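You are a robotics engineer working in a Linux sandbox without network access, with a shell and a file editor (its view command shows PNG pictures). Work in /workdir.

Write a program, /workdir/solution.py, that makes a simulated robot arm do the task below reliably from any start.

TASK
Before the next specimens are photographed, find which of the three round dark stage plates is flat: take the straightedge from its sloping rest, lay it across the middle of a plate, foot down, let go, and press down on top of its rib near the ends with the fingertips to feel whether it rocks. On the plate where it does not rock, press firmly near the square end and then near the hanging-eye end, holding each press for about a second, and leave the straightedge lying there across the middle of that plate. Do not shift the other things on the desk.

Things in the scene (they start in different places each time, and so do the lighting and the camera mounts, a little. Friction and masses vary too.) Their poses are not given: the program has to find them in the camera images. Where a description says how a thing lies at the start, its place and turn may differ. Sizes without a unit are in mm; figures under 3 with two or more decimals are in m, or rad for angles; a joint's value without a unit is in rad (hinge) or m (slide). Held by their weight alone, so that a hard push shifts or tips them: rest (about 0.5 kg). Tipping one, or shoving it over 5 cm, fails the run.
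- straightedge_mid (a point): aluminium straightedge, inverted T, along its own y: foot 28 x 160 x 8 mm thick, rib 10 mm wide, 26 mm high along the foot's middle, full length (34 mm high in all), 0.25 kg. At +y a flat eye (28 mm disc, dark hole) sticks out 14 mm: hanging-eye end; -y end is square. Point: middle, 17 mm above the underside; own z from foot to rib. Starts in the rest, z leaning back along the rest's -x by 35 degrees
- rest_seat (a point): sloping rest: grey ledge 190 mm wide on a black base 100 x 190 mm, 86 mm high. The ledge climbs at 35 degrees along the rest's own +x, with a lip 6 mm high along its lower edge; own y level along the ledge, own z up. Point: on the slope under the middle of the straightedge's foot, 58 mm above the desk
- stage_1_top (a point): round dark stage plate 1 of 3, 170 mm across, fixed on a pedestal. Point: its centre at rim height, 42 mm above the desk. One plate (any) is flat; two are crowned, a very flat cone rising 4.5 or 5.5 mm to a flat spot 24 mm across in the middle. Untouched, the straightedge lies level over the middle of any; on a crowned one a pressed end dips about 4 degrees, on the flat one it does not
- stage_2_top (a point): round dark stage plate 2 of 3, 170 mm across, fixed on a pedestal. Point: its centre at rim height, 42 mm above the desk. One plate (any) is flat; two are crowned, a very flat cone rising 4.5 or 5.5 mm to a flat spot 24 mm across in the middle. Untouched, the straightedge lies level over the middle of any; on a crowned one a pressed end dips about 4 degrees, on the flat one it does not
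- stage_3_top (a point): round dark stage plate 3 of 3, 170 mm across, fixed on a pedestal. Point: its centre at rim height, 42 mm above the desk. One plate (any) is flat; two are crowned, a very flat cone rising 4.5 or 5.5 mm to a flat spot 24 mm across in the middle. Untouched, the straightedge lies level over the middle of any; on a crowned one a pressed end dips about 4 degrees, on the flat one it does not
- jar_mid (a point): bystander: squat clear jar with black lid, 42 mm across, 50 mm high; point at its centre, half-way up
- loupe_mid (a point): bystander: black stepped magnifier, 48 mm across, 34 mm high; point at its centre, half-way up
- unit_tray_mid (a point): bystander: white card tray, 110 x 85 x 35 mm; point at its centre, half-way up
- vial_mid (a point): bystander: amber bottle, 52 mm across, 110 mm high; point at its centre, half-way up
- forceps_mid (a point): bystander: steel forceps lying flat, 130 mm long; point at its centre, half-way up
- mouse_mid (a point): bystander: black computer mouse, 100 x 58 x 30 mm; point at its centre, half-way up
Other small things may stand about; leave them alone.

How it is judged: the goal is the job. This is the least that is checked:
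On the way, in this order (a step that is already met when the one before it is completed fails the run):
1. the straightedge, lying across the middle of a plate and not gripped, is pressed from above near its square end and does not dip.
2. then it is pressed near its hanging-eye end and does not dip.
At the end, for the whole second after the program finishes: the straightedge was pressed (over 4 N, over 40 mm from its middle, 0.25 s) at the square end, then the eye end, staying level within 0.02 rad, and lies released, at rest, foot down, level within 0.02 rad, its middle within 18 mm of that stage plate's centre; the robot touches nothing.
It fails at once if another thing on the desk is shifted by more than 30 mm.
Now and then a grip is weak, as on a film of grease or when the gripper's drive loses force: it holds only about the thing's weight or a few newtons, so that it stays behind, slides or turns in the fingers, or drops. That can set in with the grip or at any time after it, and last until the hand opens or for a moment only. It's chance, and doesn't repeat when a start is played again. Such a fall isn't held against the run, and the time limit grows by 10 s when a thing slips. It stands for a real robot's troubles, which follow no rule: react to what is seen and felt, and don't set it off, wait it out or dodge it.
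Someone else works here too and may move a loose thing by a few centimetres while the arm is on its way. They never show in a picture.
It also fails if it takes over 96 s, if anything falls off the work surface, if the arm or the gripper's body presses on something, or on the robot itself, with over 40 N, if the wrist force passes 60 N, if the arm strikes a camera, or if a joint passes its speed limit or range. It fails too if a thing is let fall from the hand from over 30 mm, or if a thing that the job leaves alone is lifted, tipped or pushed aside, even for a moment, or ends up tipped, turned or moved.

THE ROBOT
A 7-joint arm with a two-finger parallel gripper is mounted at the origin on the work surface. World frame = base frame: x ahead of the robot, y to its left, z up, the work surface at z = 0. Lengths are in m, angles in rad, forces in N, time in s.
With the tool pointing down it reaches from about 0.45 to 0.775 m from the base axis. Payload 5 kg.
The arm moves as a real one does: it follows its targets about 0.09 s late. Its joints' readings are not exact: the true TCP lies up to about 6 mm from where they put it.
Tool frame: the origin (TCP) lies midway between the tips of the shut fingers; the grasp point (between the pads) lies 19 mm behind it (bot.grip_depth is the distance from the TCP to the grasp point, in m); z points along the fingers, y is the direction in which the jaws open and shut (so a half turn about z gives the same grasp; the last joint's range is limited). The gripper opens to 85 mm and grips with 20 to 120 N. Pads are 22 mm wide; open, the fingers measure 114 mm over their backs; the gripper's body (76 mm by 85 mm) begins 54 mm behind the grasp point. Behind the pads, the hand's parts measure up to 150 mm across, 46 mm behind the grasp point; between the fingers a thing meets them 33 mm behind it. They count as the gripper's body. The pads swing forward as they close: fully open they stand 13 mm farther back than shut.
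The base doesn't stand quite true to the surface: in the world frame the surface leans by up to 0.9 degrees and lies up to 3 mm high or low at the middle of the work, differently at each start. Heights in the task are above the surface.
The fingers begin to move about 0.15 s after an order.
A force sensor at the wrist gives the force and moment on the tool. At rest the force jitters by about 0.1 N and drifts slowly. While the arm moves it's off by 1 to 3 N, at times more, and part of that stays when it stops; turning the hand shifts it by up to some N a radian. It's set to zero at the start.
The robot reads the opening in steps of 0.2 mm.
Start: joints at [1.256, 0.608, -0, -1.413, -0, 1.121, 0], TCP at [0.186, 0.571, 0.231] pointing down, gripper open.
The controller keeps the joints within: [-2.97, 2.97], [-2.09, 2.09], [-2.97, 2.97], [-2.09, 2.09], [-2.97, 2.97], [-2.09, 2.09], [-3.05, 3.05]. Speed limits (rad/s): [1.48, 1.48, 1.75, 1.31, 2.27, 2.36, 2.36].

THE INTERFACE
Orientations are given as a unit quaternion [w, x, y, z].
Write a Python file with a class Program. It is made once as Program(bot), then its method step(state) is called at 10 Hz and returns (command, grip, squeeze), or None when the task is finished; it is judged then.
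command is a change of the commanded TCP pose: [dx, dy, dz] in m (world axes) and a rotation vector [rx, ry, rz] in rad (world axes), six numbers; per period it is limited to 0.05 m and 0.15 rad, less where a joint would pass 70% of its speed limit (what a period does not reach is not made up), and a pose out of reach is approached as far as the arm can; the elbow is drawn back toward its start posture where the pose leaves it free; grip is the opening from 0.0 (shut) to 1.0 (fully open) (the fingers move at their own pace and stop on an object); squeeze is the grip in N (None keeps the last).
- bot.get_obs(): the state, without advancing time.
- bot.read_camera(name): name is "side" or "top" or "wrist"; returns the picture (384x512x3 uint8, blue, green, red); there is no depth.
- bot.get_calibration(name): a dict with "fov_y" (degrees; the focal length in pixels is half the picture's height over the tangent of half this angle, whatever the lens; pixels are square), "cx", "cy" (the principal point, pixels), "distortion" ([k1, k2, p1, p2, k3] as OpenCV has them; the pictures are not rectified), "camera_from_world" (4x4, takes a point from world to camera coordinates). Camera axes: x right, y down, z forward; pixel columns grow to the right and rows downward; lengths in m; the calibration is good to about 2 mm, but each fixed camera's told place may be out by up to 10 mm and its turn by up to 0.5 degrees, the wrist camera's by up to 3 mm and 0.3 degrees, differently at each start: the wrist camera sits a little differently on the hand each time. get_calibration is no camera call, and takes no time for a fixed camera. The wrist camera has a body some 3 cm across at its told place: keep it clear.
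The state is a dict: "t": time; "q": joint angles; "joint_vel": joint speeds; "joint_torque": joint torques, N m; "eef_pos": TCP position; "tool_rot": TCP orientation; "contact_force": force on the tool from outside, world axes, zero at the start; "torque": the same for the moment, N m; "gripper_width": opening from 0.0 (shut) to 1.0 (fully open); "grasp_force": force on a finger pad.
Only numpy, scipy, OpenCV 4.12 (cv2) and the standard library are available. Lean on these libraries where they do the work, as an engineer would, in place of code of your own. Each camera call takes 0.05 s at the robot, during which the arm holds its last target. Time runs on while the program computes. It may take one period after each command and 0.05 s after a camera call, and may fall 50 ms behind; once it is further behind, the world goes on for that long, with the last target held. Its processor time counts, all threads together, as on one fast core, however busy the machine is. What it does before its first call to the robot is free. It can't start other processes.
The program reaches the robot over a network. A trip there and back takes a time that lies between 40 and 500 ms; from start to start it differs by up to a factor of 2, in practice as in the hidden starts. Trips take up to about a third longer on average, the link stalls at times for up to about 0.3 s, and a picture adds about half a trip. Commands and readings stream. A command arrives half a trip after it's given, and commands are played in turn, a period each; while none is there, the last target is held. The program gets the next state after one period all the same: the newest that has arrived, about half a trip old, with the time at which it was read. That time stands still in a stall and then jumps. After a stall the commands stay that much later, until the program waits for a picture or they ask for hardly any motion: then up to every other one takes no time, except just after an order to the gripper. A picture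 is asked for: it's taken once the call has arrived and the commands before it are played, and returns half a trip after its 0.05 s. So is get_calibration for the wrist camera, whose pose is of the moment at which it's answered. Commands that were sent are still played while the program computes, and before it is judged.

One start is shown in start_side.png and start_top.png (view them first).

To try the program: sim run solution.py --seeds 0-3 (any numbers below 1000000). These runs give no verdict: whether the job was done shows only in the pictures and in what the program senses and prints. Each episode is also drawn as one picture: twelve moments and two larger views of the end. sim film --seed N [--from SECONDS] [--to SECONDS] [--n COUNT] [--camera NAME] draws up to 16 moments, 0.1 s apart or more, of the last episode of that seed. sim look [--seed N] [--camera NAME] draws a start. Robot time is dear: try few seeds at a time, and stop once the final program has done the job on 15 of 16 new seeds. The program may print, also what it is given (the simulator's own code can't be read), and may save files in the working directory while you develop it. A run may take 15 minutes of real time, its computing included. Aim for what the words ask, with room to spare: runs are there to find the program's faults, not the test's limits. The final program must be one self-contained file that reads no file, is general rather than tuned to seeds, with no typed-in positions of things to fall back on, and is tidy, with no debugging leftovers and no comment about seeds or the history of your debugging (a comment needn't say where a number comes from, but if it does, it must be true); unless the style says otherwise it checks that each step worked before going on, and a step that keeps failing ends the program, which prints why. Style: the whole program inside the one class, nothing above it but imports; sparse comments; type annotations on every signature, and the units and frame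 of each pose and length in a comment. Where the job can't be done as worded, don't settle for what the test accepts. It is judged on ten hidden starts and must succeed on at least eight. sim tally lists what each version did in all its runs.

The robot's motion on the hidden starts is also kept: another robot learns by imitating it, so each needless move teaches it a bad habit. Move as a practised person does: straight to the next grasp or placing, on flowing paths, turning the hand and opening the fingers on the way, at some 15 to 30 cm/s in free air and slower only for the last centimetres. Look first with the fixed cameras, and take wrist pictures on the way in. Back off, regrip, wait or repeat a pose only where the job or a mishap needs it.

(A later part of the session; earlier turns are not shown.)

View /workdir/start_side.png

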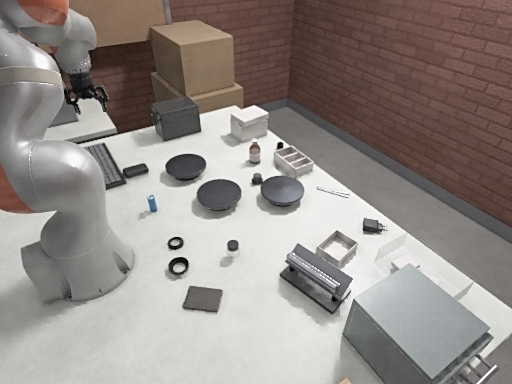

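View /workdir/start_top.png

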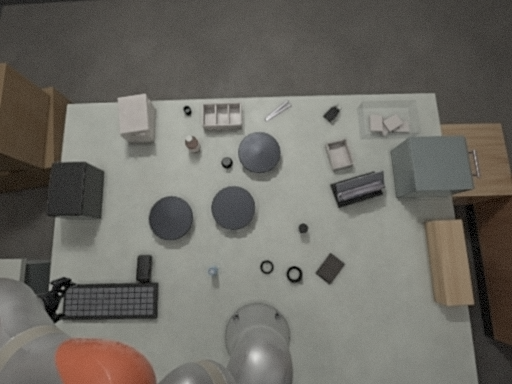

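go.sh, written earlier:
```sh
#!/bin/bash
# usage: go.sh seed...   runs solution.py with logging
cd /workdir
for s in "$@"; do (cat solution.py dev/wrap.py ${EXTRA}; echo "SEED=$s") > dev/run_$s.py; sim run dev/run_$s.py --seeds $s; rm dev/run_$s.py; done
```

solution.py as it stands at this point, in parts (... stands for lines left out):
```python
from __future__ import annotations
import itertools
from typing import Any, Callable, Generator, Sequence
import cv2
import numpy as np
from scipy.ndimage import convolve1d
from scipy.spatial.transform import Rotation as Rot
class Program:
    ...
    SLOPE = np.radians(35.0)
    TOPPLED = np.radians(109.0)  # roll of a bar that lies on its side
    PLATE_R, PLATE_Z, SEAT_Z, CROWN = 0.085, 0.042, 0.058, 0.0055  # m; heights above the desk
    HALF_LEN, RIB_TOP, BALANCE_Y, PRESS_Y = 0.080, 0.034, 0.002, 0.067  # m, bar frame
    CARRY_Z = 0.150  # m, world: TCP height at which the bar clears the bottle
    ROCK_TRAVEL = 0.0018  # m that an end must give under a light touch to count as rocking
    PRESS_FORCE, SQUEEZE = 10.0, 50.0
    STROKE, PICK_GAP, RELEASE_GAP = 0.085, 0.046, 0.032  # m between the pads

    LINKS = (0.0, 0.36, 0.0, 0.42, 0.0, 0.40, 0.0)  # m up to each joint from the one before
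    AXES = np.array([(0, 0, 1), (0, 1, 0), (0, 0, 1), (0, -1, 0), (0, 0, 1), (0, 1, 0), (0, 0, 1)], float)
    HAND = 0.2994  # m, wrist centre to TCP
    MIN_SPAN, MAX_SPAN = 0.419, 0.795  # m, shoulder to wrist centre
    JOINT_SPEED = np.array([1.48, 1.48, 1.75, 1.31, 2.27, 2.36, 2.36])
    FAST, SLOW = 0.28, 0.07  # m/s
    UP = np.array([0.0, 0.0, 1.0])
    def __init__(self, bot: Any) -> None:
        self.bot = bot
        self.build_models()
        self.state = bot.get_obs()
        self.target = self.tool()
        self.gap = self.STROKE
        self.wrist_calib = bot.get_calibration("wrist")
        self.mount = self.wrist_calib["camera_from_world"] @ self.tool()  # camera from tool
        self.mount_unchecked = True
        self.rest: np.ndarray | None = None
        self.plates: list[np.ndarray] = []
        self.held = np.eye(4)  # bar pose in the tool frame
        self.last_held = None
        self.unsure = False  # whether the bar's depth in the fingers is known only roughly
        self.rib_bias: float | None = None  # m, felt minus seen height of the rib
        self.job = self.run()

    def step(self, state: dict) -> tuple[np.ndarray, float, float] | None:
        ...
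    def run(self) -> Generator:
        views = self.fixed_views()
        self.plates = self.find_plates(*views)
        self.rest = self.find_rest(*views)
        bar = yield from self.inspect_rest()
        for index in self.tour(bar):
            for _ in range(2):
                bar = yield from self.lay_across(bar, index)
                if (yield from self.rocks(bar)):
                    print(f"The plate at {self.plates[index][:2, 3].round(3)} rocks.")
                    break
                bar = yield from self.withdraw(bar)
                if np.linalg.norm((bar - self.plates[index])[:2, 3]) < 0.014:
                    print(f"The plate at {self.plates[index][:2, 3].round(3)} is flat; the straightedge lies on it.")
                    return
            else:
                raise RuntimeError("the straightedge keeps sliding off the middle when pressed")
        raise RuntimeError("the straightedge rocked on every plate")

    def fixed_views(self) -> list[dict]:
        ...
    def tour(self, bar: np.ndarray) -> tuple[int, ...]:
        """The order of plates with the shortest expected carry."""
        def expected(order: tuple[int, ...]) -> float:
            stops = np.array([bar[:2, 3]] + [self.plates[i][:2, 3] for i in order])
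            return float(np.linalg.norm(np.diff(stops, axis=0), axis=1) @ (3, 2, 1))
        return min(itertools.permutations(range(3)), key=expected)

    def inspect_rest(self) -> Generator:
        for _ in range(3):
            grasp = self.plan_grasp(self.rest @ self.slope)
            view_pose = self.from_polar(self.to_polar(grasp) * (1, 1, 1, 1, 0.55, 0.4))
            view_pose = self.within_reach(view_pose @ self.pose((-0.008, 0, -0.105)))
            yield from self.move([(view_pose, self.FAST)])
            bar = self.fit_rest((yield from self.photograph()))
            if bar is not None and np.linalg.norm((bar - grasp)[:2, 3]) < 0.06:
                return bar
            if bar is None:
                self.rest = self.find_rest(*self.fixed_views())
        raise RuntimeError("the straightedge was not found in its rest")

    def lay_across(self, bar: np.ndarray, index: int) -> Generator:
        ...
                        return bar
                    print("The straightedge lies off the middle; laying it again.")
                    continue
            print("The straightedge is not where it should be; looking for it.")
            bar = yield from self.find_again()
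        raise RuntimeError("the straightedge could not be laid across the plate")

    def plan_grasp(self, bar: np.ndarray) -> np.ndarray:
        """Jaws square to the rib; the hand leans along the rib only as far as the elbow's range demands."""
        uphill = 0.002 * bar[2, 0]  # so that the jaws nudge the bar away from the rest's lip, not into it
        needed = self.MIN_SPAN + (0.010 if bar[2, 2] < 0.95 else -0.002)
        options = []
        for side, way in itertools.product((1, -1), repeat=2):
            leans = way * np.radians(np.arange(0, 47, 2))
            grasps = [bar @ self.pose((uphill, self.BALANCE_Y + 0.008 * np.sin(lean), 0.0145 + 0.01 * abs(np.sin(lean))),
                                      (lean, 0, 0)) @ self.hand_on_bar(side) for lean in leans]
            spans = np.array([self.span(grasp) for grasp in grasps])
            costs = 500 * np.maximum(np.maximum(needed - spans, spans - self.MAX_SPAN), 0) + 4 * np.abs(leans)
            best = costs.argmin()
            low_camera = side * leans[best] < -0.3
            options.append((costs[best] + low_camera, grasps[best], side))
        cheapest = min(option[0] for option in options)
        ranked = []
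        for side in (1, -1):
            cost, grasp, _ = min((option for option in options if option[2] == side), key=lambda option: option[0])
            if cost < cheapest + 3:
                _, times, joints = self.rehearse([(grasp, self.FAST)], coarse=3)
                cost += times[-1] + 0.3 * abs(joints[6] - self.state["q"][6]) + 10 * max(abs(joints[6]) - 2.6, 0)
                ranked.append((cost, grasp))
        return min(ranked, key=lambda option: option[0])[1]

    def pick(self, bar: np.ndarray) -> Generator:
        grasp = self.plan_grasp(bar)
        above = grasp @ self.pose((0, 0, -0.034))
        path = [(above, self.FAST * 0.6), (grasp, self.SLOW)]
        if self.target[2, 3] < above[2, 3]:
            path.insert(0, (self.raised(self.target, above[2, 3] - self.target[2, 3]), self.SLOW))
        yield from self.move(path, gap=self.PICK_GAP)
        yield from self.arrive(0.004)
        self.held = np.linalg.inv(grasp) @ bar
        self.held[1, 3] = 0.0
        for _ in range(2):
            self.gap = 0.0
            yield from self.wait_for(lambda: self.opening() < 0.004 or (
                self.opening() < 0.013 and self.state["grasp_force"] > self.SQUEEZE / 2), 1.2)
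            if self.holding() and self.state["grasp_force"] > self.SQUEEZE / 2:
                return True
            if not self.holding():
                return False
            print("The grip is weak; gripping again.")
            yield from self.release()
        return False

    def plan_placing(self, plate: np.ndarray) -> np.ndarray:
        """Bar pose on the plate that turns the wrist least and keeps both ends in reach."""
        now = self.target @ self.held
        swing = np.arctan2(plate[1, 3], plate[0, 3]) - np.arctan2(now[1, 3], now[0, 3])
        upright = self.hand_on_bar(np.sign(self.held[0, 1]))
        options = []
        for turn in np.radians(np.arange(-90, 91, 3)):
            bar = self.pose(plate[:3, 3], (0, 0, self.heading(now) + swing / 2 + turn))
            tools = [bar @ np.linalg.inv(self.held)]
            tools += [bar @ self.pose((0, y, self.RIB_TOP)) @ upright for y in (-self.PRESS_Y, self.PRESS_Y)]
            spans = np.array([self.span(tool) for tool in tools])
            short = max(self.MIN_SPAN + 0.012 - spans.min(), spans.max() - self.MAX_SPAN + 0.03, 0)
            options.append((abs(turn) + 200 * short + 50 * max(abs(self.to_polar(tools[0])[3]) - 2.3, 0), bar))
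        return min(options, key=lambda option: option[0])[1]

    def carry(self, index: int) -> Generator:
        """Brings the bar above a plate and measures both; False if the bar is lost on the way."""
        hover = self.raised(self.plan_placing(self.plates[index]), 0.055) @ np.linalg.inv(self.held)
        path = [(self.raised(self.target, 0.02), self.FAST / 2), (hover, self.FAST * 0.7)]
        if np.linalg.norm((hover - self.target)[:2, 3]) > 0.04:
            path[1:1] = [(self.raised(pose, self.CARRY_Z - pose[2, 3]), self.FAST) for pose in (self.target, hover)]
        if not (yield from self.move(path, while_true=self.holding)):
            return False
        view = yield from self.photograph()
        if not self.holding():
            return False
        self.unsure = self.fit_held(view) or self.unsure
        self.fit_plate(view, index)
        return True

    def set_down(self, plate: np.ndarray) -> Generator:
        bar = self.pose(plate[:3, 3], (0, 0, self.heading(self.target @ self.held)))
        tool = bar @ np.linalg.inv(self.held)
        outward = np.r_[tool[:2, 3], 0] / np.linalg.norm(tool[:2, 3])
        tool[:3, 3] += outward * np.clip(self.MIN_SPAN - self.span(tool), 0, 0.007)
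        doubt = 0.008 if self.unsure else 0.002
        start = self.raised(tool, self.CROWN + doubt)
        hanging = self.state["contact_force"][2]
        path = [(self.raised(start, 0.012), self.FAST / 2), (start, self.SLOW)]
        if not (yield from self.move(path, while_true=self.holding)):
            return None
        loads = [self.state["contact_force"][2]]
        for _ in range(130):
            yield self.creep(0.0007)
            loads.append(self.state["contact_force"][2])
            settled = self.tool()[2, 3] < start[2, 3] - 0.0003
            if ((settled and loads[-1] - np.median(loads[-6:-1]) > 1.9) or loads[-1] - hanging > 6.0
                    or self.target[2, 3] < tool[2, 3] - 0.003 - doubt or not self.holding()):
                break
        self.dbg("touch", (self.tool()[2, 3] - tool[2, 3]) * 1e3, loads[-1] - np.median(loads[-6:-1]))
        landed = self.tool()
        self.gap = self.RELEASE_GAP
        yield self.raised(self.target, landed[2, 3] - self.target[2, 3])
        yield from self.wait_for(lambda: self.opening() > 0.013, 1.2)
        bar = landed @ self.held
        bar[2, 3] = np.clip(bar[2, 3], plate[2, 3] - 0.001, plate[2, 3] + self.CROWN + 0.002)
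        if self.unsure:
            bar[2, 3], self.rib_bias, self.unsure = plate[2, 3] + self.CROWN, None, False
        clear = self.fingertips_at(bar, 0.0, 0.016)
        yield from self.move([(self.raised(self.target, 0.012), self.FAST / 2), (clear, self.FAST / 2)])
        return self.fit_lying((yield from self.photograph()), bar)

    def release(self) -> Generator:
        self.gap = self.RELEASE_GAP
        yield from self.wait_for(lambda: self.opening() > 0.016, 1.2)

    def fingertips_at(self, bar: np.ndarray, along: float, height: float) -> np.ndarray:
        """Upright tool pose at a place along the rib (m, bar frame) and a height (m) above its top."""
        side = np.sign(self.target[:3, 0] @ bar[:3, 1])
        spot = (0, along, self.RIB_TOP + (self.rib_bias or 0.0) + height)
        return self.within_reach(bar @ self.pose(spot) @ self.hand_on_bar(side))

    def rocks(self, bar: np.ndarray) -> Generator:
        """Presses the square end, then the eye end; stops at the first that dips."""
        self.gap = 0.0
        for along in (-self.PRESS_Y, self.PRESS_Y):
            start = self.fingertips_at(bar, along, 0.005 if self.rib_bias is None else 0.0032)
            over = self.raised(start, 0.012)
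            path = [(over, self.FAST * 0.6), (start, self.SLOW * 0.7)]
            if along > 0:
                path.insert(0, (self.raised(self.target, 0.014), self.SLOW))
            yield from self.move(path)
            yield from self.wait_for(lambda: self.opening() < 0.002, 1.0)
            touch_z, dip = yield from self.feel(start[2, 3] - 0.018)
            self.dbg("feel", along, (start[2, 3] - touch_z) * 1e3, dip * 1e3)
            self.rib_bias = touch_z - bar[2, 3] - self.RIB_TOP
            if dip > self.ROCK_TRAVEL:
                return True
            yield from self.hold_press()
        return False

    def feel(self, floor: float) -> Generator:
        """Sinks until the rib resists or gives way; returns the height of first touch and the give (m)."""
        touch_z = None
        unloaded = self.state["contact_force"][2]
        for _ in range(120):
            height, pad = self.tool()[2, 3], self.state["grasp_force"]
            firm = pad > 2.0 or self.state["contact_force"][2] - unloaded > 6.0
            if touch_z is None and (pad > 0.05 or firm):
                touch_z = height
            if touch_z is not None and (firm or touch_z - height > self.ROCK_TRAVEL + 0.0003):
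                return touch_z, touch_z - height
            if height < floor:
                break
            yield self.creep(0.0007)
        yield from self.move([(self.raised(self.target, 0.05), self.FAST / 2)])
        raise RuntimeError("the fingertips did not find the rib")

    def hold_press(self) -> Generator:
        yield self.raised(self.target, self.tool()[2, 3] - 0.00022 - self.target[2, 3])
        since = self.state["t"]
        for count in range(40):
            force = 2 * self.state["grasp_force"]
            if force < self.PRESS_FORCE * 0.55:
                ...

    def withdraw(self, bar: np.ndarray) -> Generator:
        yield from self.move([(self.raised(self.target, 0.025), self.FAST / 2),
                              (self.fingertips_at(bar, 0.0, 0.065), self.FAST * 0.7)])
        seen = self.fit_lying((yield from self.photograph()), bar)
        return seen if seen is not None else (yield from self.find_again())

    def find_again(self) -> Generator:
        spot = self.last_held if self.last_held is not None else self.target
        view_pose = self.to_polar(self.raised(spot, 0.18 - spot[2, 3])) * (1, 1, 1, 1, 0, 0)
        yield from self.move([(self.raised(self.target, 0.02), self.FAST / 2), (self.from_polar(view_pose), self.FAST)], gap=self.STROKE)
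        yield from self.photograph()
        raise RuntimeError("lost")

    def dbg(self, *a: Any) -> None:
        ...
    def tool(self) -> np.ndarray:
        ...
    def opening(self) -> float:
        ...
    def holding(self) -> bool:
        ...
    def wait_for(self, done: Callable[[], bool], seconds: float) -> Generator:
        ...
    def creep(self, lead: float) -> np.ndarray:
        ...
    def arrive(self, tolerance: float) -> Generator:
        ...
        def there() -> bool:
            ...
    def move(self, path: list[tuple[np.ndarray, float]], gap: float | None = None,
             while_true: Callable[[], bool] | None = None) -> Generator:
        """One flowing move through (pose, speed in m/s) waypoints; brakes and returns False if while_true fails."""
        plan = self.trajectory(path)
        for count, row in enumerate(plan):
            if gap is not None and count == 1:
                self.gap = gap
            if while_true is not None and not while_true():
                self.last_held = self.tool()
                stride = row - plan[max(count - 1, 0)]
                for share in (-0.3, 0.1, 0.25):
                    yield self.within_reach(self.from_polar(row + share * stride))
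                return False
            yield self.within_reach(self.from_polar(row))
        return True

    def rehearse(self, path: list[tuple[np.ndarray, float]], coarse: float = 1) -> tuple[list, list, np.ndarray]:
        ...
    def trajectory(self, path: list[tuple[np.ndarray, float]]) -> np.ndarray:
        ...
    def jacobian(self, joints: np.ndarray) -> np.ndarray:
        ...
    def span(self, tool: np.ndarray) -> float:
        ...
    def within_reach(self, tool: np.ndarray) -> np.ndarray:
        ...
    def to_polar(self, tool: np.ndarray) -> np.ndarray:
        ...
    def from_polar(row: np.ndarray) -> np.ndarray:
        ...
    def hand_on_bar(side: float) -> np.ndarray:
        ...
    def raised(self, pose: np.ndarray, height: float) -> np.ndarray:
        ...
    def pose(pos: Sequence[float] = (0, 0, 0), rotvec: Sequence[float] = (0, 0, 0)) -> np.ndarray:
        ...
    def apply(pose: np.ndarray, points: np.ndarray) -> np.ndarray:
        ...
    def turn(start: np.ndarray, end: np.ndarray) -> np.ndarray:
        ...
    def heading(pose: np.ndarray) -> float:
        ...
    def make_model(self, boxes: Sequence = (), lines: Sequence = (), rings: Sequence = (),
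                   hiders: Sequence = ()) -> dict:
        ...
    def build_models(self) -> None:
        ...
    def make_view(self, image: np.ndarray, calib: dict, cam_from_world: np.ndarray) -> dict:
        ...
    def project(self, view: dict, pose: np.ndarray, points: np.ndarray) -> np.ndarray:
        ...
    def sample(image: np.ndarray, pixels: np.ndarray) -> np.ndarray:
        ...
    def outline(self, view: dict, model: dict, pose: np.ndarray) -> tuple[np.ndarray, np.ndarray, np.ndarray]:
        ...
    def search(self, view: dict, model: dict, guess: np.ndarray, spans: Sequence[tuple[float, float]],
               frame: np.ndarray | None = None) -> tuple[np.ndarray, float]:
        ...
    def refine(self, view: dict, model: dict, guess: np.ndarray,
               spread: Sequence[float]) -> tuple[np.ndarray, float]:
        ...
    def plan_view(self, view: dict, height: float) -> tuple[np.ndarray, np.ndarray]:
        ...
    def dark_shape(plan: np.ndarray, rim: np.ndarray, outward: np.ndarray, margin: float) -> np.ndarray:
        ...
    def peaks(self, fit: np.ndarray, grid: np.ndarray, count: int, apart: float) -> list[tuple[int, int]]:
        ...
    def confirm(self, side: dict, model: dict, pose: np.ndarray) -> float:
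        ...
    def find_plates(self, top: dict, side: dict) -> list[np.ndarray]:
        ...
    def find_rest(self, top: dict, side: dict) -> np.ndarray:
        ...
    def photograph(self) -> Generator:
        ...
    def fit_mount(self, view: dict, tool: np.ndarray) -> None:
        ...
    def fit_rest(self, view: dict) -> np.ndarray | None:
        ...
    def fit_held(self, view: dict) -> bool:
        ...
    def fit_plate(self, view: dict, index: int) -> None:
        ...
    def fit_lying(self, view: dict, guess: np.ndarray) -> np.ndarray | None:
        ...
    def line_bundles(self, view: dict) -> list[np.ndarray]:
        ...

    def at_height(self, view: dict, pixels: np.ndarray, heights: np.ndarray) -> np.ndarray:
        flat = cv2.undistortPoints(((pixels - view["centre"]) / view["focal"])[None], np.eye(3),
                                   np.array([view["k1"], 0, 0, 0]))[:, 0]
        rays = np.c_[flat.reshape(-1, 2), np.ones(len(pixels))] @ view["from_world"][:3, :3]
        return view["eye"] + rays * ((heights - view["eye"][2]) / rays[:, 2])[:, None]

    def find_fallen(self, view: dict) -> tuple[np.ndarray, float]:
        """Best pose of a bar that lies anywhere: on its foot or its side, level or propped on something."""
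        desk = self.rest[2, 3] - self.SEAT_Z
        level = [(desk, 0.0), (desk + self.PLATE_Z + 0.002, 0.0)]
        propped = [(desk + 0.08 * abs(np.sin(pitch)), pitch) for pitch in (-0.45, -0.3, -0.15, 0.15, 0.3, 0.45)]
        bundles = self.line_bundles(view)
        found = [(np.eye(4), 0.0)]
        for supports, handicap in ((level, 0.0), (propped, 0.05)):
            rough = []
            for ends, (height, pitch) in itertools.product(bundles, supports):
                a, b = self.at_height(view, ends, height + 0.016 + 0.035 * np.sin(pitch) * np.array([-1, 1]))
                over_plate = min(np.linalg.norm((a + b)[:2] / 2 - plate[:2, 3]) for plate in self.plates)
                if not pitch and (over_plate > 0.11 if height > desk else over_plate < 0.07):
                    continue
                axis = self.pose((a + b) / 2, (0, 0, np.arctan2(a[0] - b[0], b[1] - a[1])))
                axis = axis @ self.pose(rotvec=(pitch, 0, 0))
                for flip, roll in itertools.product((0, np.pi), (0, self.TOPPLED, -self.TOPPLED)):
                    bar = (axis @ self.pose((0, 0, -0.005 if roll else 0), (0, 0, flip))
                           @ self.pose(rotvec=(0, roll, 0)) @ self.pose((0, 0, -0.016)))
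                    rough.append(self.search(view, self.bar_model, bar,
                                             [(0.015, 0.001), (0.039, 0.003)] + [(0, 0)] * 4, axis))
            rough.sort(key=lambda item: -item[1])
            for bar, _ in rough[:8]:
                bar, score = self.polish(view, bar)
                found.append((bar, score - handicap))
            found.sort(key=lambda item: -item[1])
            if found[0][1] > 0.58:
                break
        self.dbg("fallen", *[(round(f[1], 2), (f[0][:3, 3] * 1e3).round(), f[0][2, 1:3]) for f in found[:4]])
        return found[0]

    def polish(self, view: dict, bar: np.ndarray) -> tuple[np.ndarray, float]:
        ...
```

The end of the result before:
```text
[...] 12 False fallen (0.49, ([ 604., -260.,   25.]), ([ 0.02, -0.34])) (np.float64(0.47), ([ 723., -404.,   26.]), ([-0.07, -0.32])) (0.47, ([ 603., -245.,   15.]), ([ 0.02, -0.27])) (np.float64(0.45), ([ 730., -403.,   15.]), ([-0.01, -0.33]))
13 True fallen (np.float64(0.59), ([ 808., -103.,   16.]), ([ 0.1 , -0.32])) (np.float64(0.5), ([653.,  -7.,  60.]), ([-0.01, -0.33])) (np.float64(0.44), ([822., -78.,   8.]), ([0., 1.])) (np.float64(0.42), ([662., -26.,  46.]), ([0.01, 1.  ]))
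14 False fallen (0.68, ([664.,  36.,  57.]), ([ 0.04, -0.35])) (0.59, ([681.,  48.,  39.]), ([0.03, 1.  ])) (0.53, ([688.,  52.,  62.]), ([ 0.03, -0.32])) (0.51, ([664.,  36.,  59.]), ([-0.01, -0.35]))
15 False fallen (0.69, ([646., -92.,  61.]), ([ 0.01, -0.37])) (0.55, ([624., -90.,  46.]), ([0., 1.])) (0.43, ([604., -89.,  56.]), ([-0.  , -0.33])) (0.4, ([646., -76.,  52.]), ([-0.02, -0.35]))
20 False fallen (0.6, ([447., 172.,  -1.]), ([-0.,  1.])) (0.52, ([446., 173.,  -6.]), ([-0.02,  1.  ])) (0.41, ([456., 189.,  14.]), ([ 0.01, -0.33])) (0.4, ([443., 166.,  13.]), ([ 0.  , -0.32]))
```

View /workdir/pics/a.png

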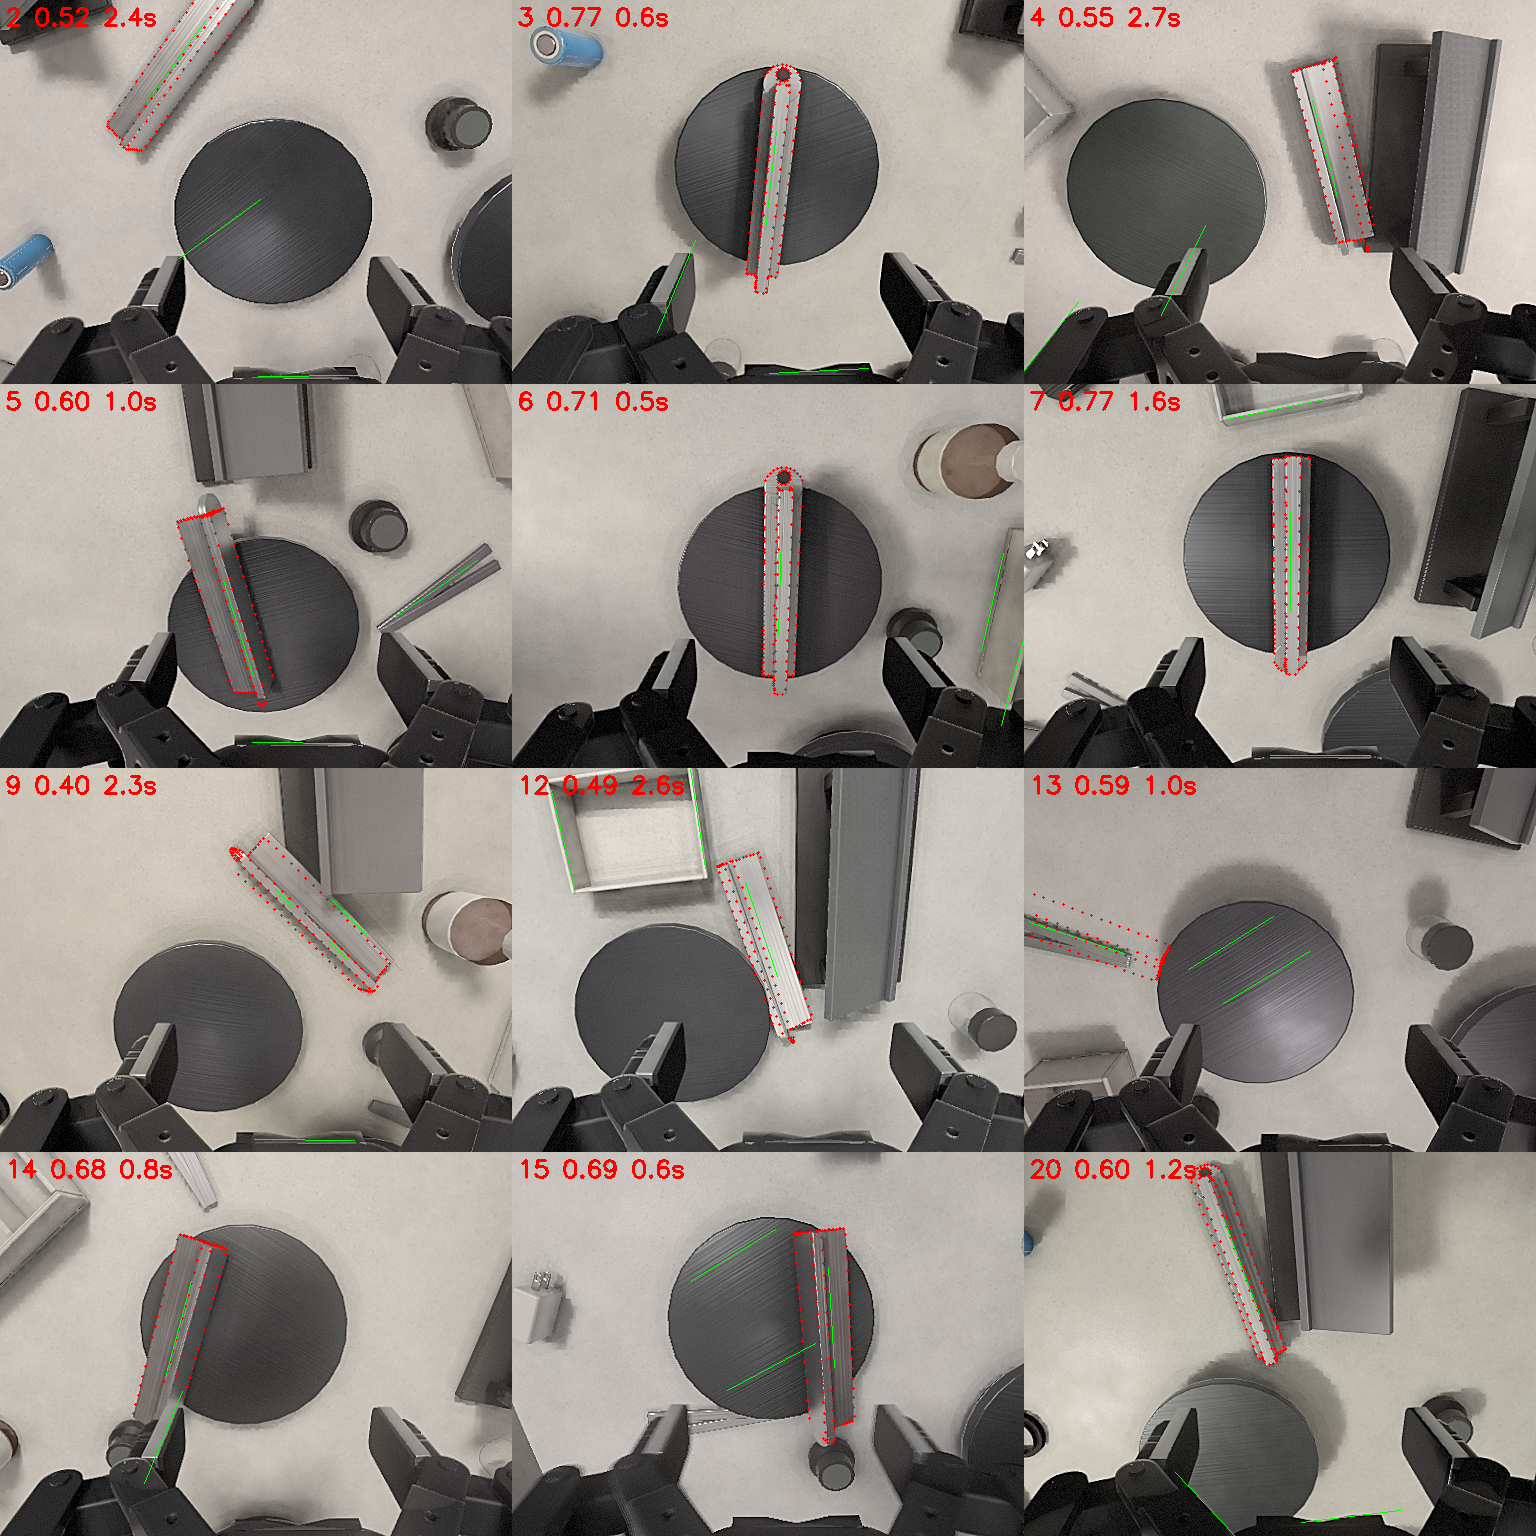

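```bash
cd /workdir; python3 - <<'E'
s=open('solution.py').read()
def rep(a,b):
    global s
    assert s.count(a)==1,a
    s=s.replace(a,b)
def cut(a,b,new):
    global s
    i=s.index(a);j=s.index(b,i) if b else len(s);s=s[:i]+new+s[j:]
rep("bar = yield from self.inspect_rest()","bar = yield from self.locate(self.rest @ self.slope)")
cut("    def inspect_rest(","    def plan_grasp(",'''    def locate(self, guess: np.ndarray) -> Generator:
        """Finds the bar with the wrist camera from the way in to its grasp, or failing that from higher up."""
        distance = 0.105
        for _ in range(5):
            if not self.on_foot(guess):
                guess = self.pose(guess[:3, 3], (0, 0, self.heading(guess)))
            look = self.from_polar(self.to_polar(self.plan_grasp(guess)) * (1, 1, 1, 1, 0.55, 0.4))
            look = self.within_reach(look @ self.pose((-0.008, 0, -distance)))
            path = [(self.raised(look, max(0.14 - look[2, 3], 0)), self.FAST)]
            if self.target[2, 3] < 0.12:
                path.insert(0, (self.raised(self.target, 0.12 - self.target[2, 3]), self.FAST * 0.7))
            yield from self.move(path, gap=self.STROKE)
            view = yield from self.photograph()
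            bar = self.fit_rest(view) if np.linalg.norm((self.rest - look)[:2, 3]) < 0.25 else None
            if bar is None:
                bar = self.find_fallen(view)
            if bar is None and distance > 0.2:
                break
            if bar is None:
                distance = 0.25
            elif distance < 0.2 and np.linalg.norm((bar - guess)[:2, 3]) < 0.05 and abs(bar[:3, 1] @ guess[:3, 1]) > 0.8:
                return bar
            else:
                guess, distance = bar, 0.105
        raise RuntimeError("the straightedge was not found")

    def lay_across(self, bar: np.ndarray, index: int) -> Generator:
        """Moves the bar to the middle of a plate, whatever mishaps occur, and returns its pose there."""
        for _ in range(5):
            if not self.on_foot(bar):
                print("The straightedge lies on its side; standing it up.")
                bar = yield from self.stand_up(bar, self.plates[index])
            elif not (yield from self.pick(bar)):
                print("The fingers did not get hold of the straightedge.")
            elif not (yield from self.carry(index)):
                print("The straightedge slipped out of the fingers.")
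                bar = self.landing(bar)
            else:
                bar = yield from self.set_down(self.plates[index])
                seen = self.fit_lying((yield from self.photograph()), bar)
                if seen is not None:
                    bar = seen
                    if self.centred(bar, index):
                        return bar
                    print("The straightedge lies off the middle; laying it again.")
                    continue
            bar = yield from self.locate(bar)
        raise RuntimeError("the straightedge could not be laid across the plate")

    def centred(self, bar: np.ndarray, index: int) -> bool:
        off = np.abs(np.linalg.inv(bar) @ self.plates[index])[:2, 3]
        return off[0] < 0.009 and off[1] < 0.007

    @staticmethod
    def on_foot(bar: np.ndarray) -> bool:
        return bar[2, 2] > 0.6

    def landing(self, start: np.ndarray) -> np.ndarray:
        """Where a bar that was taken up at start and has just left the fingers should lie."""
        bar = self.tool() @ self.held
        if np.linalg.norm((bar - start)[:2, 3]) < 0.05:
            return start
        return self.pose((*bar[:2, 3], self.PLATE_Z), (0, 0, self.heading(bar)))

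''')
cut("    def pick(","    def plan_placing(",'''    def pick(self, bar: np.ndarray) -> Generator:
        grasp = self.plan_grasp(bar)
        gap = self.PICK_GAP if self.has_room(grasp, self.PICK_GAP) else self.NARROW_GAP
        if not self.has_room(grasp, gap):
            raise RuntimeError("the straightedge lies where the hand does not fit")
        above = grasp @ self.pose((0, 0, -0.034 if bar[2, 3] > 0.025 else -0.07))
        path = [(above, self.FAST * 0.6), (grasp, self.SLOW)]
        if self.target[2, 3] < above[2, 3]:
            path.insert(0, (self.raised(self.target, above[2, 3] - self.target[2, 3]), self.SLOW))
        if not (yield from self.move(path, gap, lambda: self.state["grasp_force"] < 3 or self.opening() < 0.002)):
            return False
        yield from self.arrive(0.004)
        self.held = np.linalg.inv(grasp) @ bar
        self.held[1, 3] = 0.0
        return (yield from self.grip())

    def grip(self) -> Generator:
        def firm() -> bool:
            return self.holding() and self.state["grasp_force"] > self.SQUEEZE / 2

        for _ in range(3):
            self.gap = 0.0
            yield from self.wait_for(lambda: firm() or self.opening() < 0.003, 1.2)
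            if firm():
                return True
            weak = self.holding()
            self.gap = self.NARROW_GAP
            yield from self.wait_for(lambda: self.opening() > 0.02, 1.2)
            if not weak:
                break
            print("The grip is weak; gripping again.")
        return False

    def has_room(self, tool: np.ndarray, gap: float) -> bool:
        """Whether the hand, open by gap, keeps clear of the plates and the rest."""
        steps = np.array(list(itertools.product(np.linspace(-1, 1, 7), repeat=3)))
        hand = self.apply(tool, np.vstack([steps * (0.012, gap / 2 + 0.012, 0.03) - (0, 0, 0.03),
                                           steps * (0.022, gap / 2 + 0.045, 0.01) - (0, 0, 0.072)]))
        for plate in self.plates:
            if np.any((np.linalg.norm(hand[:, :2] - plate[:2, 3], axis=1) < self.PLATE_R) & (hand[:, 2] < plate[2, 3])):
                return False
        return not any(np.all(np.abs(self.apply(np.linalg.inv(self.rest @ box), hand)) < half, axis=1).any()
                       for box, half in self.rest_model["solids"][:3])

''')
cut("    def carry(","    def fingertips_at(",'''    def carry(self, index: int) -> Generator:
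        """Brings the bar above a plate and measures both; False if the bar is lost on the way."""
        hover = self.raised(self.plan_placing(self.plates[index]), 0.055) @ np.linalg.inv(self.held)
        if not (yield from self.move(self.arc_to(hover), while_true=self.holding)):
            return False
        view = yield from self.photograph()
        if not self.holding():
            return False
        self.unsure = self.fit_held(view) or self.unsure
        self.fit_plate(view, index)
        return True

    def arc_to(self, goal: np.ndarray) -> list[tuple[np.ndarray, float]]:
        path = [(self.raised(self.target, 0.02), self.FAST / 2), (goal, self.FAST * 0.7)]
        if np.linalg.norm((goal - self.target)[:2, 3]) > 0.07:
            path[1:1] = [(self.raised(pose, self.CARRY_Z - pose[2, 3]), self.FAST) for pose in (self.target, goal)]
        return path

    def set_down(self, plate: np.ndarray) -> Generator:
        """Lowers the bar onto the plate, lets go and lifts clear; returns where it should now lie."""
        bar = self.pose(plate[:3, 3], (0, 0, self.heading(self.target @ self.held)))
        tool = bar @ np.linalg.inv(self.held)
        outward = np.r_[tool[:2, 3], 0] / np.linalg.norm(tool[:2, 3])
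        tool[:3, 3] += outward * np.clip(self.MIN_SPAN - self.span(tool), 0, 0.007)
        doubt = 0.008 if self.unsure else 0.002
        yield from self.touch_down(self.raised(tool, self.CROWN + doubt), tool[2, 3] - 0.003 - doubt)
        landed = self.tool()
        self.dbg("touch", (landed[2, 3] - tool[2, 3]) * 1e3)
        bar = landed @ self.held
        bar[2, 3] = np.clip(bar[2, 3], plate[2, 3] - 0.001, plate[2, 3] + self.CROWN + 0.002)
        if self.unsure or not self.holding():
            bar[2, 3], self.rib_bias, self.unsure = plate[2, 3] + self.CROWN, None, False
        self.gap = self.RELEASE_GAP
        yield self.raised(self.target, landed[2, 3] - self.target[2, 3])
        yield from self.wait_for(lambda: self.opening() > 0.013, 1.2)
        yield from self.move([(self.raised(self.target, 0.012), self.FAST / 2),
                              (self.fingertips_at(bar, 0.0, 0.016), self.FAST / 2)])
        return bar

    def touch_down(self, start: np.ndarray, floor: float) -> Generator:
        """Moves to start, then sinks until the wrist feels support or the TCP reaches the floor height."""
        hanging = self.state["contact_force"][2]

        def free() -> bool:
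            return self.state["contact_force"][2] - hanging < 6.0 and self.opening() > 0.004

        if not (yield from self.move([(self.raised(start, 0.012), self.FAST / 2), (start, self.SLOW)], None, free)):
            return
        loads = [self.state["contact_force"][2]]
        while len(loads) < 130 and free() and self.target[2, 3] > floor:
            yield self.creep(0.0007)
            loads.append(self.state["contact_force"][2])
            if self.tool()[2, 3] < start[2, 3] - 0.0003 and loads[-1] - np.median(loads[-6:-1]) > 1.9:
                return

    def stand_up(self, bar: np.ndarray, plate: np.ndarray) -> Generator:
        """Pinches a toppled bar by the raised edge of its foot and tips it back onto its foot on a plate."""
        up = np.sign(bar[2, 0])
        pinches = [bar @ self.pose((up * 0.005, along, 0.004), (0, up * np.pi / 2, 0)) @ self.hand_on_bar(side)
                   for along in (0.0, -0.015, 0.015) for side in (1, -1)]
        pinches = [pinch for pinch in pinches if self.has_room(pinch, self.NARROW_GAP)][:2]
        if not pinches:
            raise RuntimeError("the straightedge lies on its side where the hand does not fit")
        pinch = min(pinches, key=lambda pose: abs(self.to_polar(pose)[3]))
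        yield from self.move([(self.within_reach(pinch @ self.pose((0, 0, -0.05))), self.FAST * 0.6)], self.NARROW_GAP)
        yield from self.touch_down(self.within_reach(pinch @ self.pose((0, 0, -0.004))), pinch[2, 3] - 0.009)
        self.dbg("pinch", (self.tool() - pinch)[:3, 3] * 1e3)
        yield from self.move([(self.tool() @ self.pose((0, 0, -0.0022)), self.SLOW)])
        self.held = np.linalg.inv(pinch) @ bar @ self.pose((-up * 0.001, 0, 0))
        if not (yield from self.grip()):
            return bar

        options = []
        for yaw in np.radians(np.arange(0, 360, 30)):
            standing = self.pose(plate[:3, 3], (0, 0, yaw))
            edge = self.pose((-up * 0.014, 0, 0))
            tool = standing @ edge @ self.pose(rotvec=(0, -up * 0.62, 0)) @ np.linalg.inv(self.held @ edge)
            if self.MIN_SPAN + 0.02 < self.span(tool) < self.MAX_SPAN - 0.03:
                _, times, joints = self.rehearse([(tool, self.FAST)], coarse=3)
                strain = np.maximum(np.abs(joints) - (2.6, 1.8, 2.6, 2.05, 2.6, 1.8, 2.6), 0).sum()
                options.append((times[-1] + 20 * strain + 3 * (not self.has_room(tool, 0.01)), tool, standing))
        _, tool, standing = min(options, key=lambda option: option[0])
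        if not (yield from self.move(self.arc_to(self.raised(tool, 0.05)), while_true=self.holding)):
            return self.landing(bar)
        yield from self.arrive(0.002)
        yield from self.touch_down(self.raised(tool, 0.014), tool[2, 3] - 0.012)
        self.dbg("edge", (self.tool() - tool)[:3, 3] * 1e3)
        self.gap = 0.013
        yield self.raised(self.target, self.tool()[2, 3] + 0.001 - self.target[2, 3])
        yield from self.wait_for(lambda: self.opening() > 0.012, 1.0)
        yield from self.move([(self.target @ self.pose((0, 0, -0.035)), self.SLOW * 0.6)])
        return standing

''')
cut("    def find_again(","    def dbg(","")
rep("(yield from self.find_again())","(yield from self.locate(bar))")
rep("                self.last_held = self.tool()\n","")
rep("        self.last_held = None\n","")
rep("STROKE, PICK_GAP, RELEASE_GAP = 0.085, 0.046, 0.032","STROKE, PICK_GAP, RELEASE_GAP, NARROW_GAP = 0.085, 0.046, 0.032, 0.024")
rep('''        plan = self.trajectory(path)
''','''        plan, start = self.trajectory(path), self.target
''')
rep("if gap is not None and count == 1:","if gap is not None and np.linalg.norm((self.target - start)[:3, 3]) > 0.002:")
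rep('''                stride = row - plan[max(count - 1, 0)]
                for share in (-0.3, 0.1, 0.25):
                    yield self.within_reach(self.from_polar(row + share * stride))
                return False
''','''                stride = row - plan[max(count - 1, 0)]
                for share in (-0.3, 0.1, 0.25):
                    yield self.within_reach(self.from_polar(row + share * stride))
                return False
''')
rep("def find_fallen(self, view: dict) -> tuple[np.ndarray, float]:","def find_fallen(self, view: dict) -> np.ndarray | None:")
rep('''        return found[0]
''','''        self.unsure = True
        return found[0][0] if found[0][1] > 0.38 else None
''')
rep("        self.rest: np.ndarray | None = None\n","        self.rest = np.eye(4)\n")
open('solution.py','w').write(s)
E
export EXTRA=dev/drop.py; (dev/go.sh 15 > /tmp/a.txt & dev/go.sh 20 > /tmp/b.txt & dev/go.sh 2 > /tmp/c.txt; wait); cat /tmp/[abc].txt | grep -v -e plates -e '1 run' -e printed -e '   bar ' | sed 's/array//g'
```

```text
seed 15: ran (68.36 s, 2.33 s of it while the program computed)
  peaks (forces smoothed over 0.04 s; joint_speed as a share of its limit): {'wrist_N': 24.93, 'joint_speed': 0.63}
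      0.0 rest [0.72 0.34 0.3  0.28 0.3  0.23 0.19] [ 0.56 -0.33  0.06] -0.382
      5.3 mount 0.84 [ 1.46 -2.02 -1.34]
      5.3 fit_rest 0.783 [-1.45 -5.06 -3.52] -0.005
    The straightedge slipped out of the fingers.
     11.4 fallen (0.62, ([649., -93.,  56.]), ([ 0.01, -0.36])) (0.53, ([622., -90.,  62.]), ([-0.02, -0.36])) (0.43, ([650., -81.,  57.]), ([-0.01, -0.36])) (0.41, ([629., -78.,  45.]), ([-0.,  1.]))
    The straightedge lies on its side; standing it up.
     13.9 pinch [-1.48  0.05  4.16]
     21.1 edge [-0.01  0.04  6.26]
     24.5 fallen (0.75, ([ 671., -104.,   48.]), ([0.01, 1.  ])) (0.61, ([ 675., -114.,   59.]), ([-0.01, -0.36])) (0.56, ([ 662., -104.,   46.]), ([0.02, 1.  ])) (0.54, ([674., -86.,  54.]), ([ 0.03, -0.36]))
     27.7 held 0.692 [ 0.1  -0.83 -0.83] 0.71 [ 0.28 -1.4   1.61] -0.002
     27.7 plate 0.894 [-0.55 -3.44  0.35]
     31.7 touch 5.445
     32.9 lying 0.719 [-0.09 -0.74  0.01]
     32.9 lying 0.719 [-0.09 -0.74  0.01]
     36.7 feel -0.067 3.704 2.274
    The plate at [ 0.67 -0.1 ] rocks.
     41.6 held 0.689 [0.35 1.09 1.22] 0.67 [0.46 0.5  0.23] -0.022
     41.6 plate 0.863 [-1.67 -6.24 -1.71]
     43.3 touch 6.143
     44.5 lying 0.771 [0.48 1.11 0.01]
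     44.5 lying 0.771 [0.48 1.11 0.01]
     48.0 feel -0.067 3.178 2.347
    The plate at [0.43 0.05] rocks.
     52.4 held 0.619 [0.36 0.32 0.02] 0.616 [ 0.2   0.19 -0.03] 0.012
     52.4 plate 0.887 [ 1.09 -5.31  3.71]
     56.2 touch 0.134
     57.4 lying 0.728 [ 0.2 -0.  -0. ]
     57.4 lying 0.728 [ 0.2 -0.  -0. ]
     60.1 feel -0.067 3.176 0.112
     64.7 feel 0.067 4.847 0.139
     66.9 lying 0.828 [ 0.31  0.09 -0.  ]
     66.9 lying 0.828 [ 0.31  0.09 -0.  ]
    The plate at [0.42 0.32] is flat; the straightedge lies on it.
seed 15 drawn, picture: /workdir/pics/film_61_15.png
seed 20: ran (35.6 s, 2.6 s of it while the program computed)
  peaks (forces smoothed over 0.04 s; joint_speed as a share of its limit): {'wrist_N': 22.47, 'joint_speed': 0.54}
      0.0 rest [0.7  0.22 0.3  0.52 0.3  0.37 0.32] [0.5  0.23 0.06] 0.312
      3.0 mount 0.849 [ 1.18  0.78 -0.97]
      3.0 fit_rest 0.625 [-0.65  4.67 -0.45] -0.001
    The straightedge slipped out of the fingers.
      8.9 fit_rest 0.472 [24.2   9.3   5.52] 0.007
      8.9 fallen (np.float64(0.61), ([439., 162.,  -4.]), ([-0.02,  1.  ])) (0.56, ([432., 169.,   2.]), ([-0.,  1.])) (np.float64(0.46), ([433., 158.,  16.]), ([ 0.02, -0.34])) (np.float64(0.4), ([449., 176.,  16.]), ([-0.02, -0.33]))
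     10.5 fit_rest 0.694 [ 2.22  1.79 -0.28] 0.013
     10.5 fallen (0.63, ([440., 162.,   0.]), ([0., 1.])) (0.53, ([439., 164.,  -5.]), ([0., 1.])) (0.4, ([444., 186.,  -5.]), ([0.01, 1.  ])) (0.37, ([444., 181.,  19.]), ([-0.01, -0.31]))
     15.5 held 0.706 [-0.52  0.18  1.92] 0.708 [-0.52  0.2   1.78] 0.003
     15.5 plate 0.862 [-1.49  3.    2.01]
     21.4 touch 0.179
     22.6 lying 0.663 [-0.68  0.03 -0.01]
     22.6 lying 0.663 [-0.68  0.03 -0.01]
     27.2 feel -0.067 8.758 0.0
     31.9 feel 0.067 5.222 0.179
     34.1 lying 0.751 [-0.26  0.05  0.  ]
     34.1 lying 0.751 [-0.26  0.05  0.  ]
    The plate at [ 0.47 -0.  ] is flat; the straightedge lies on it.
seed 20 drawn, picture: /workdir/pics/film_60_20.png
seed 2: ran (13.59 s, 3.88 s of it while the program computed)
  peaks (forces smoothed over 0.04 s; joint_speed as a share of its limit): {'wrist_N': 4.55, 'joint_speed': 0.54}
      0.0 rest [0.59 0.39 0.5  0.33 0.2  0.31 0.27] [0.43 0.39 0.06] -0.299
      2.4 mount 0.849 [-1.34  1.04  0.26]
      2.4 fit_rest 0.817 [-5.99 -6.65  4.73] -0.019
    The straightedge slipped out of the fingers.
      7.8 fallen (np.float64(0.53), ([469., 211.,  19.]), ([ 0.  , -0.32])) (0.41, ([462.,  80.,  65.]), ([-0.05, -0.33])) (np.float64(0.4), ([464., 233.,  23.]), ([ 0.  , -0.33])) (np.float64(0.4), ([469., 207.,  32.]), ([ 0.14, -0.32]))
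     10.5 fit_rest 0.308 [-58.63 -25.89  -0.96] 0.238
     10.5 fallen (0.55, ([468., 211.,  19.]), ([-0.01, -0.32])) (0.55, ([468., 211.,  19.]), ([-0.01, -0.32])) (0.54, ([468., 210.,  17.]), ([-0.01, -0.31])) (0.54, ([468., 211.,  19.]), ([ 0.01, -0.33]))
    The straightedge lies on its side; standing it up.
    Stopped: the straightedge lies on its side where the hand does not fit
seed 2 drawn, picture: /workdir/pics/film_59_2.png
```

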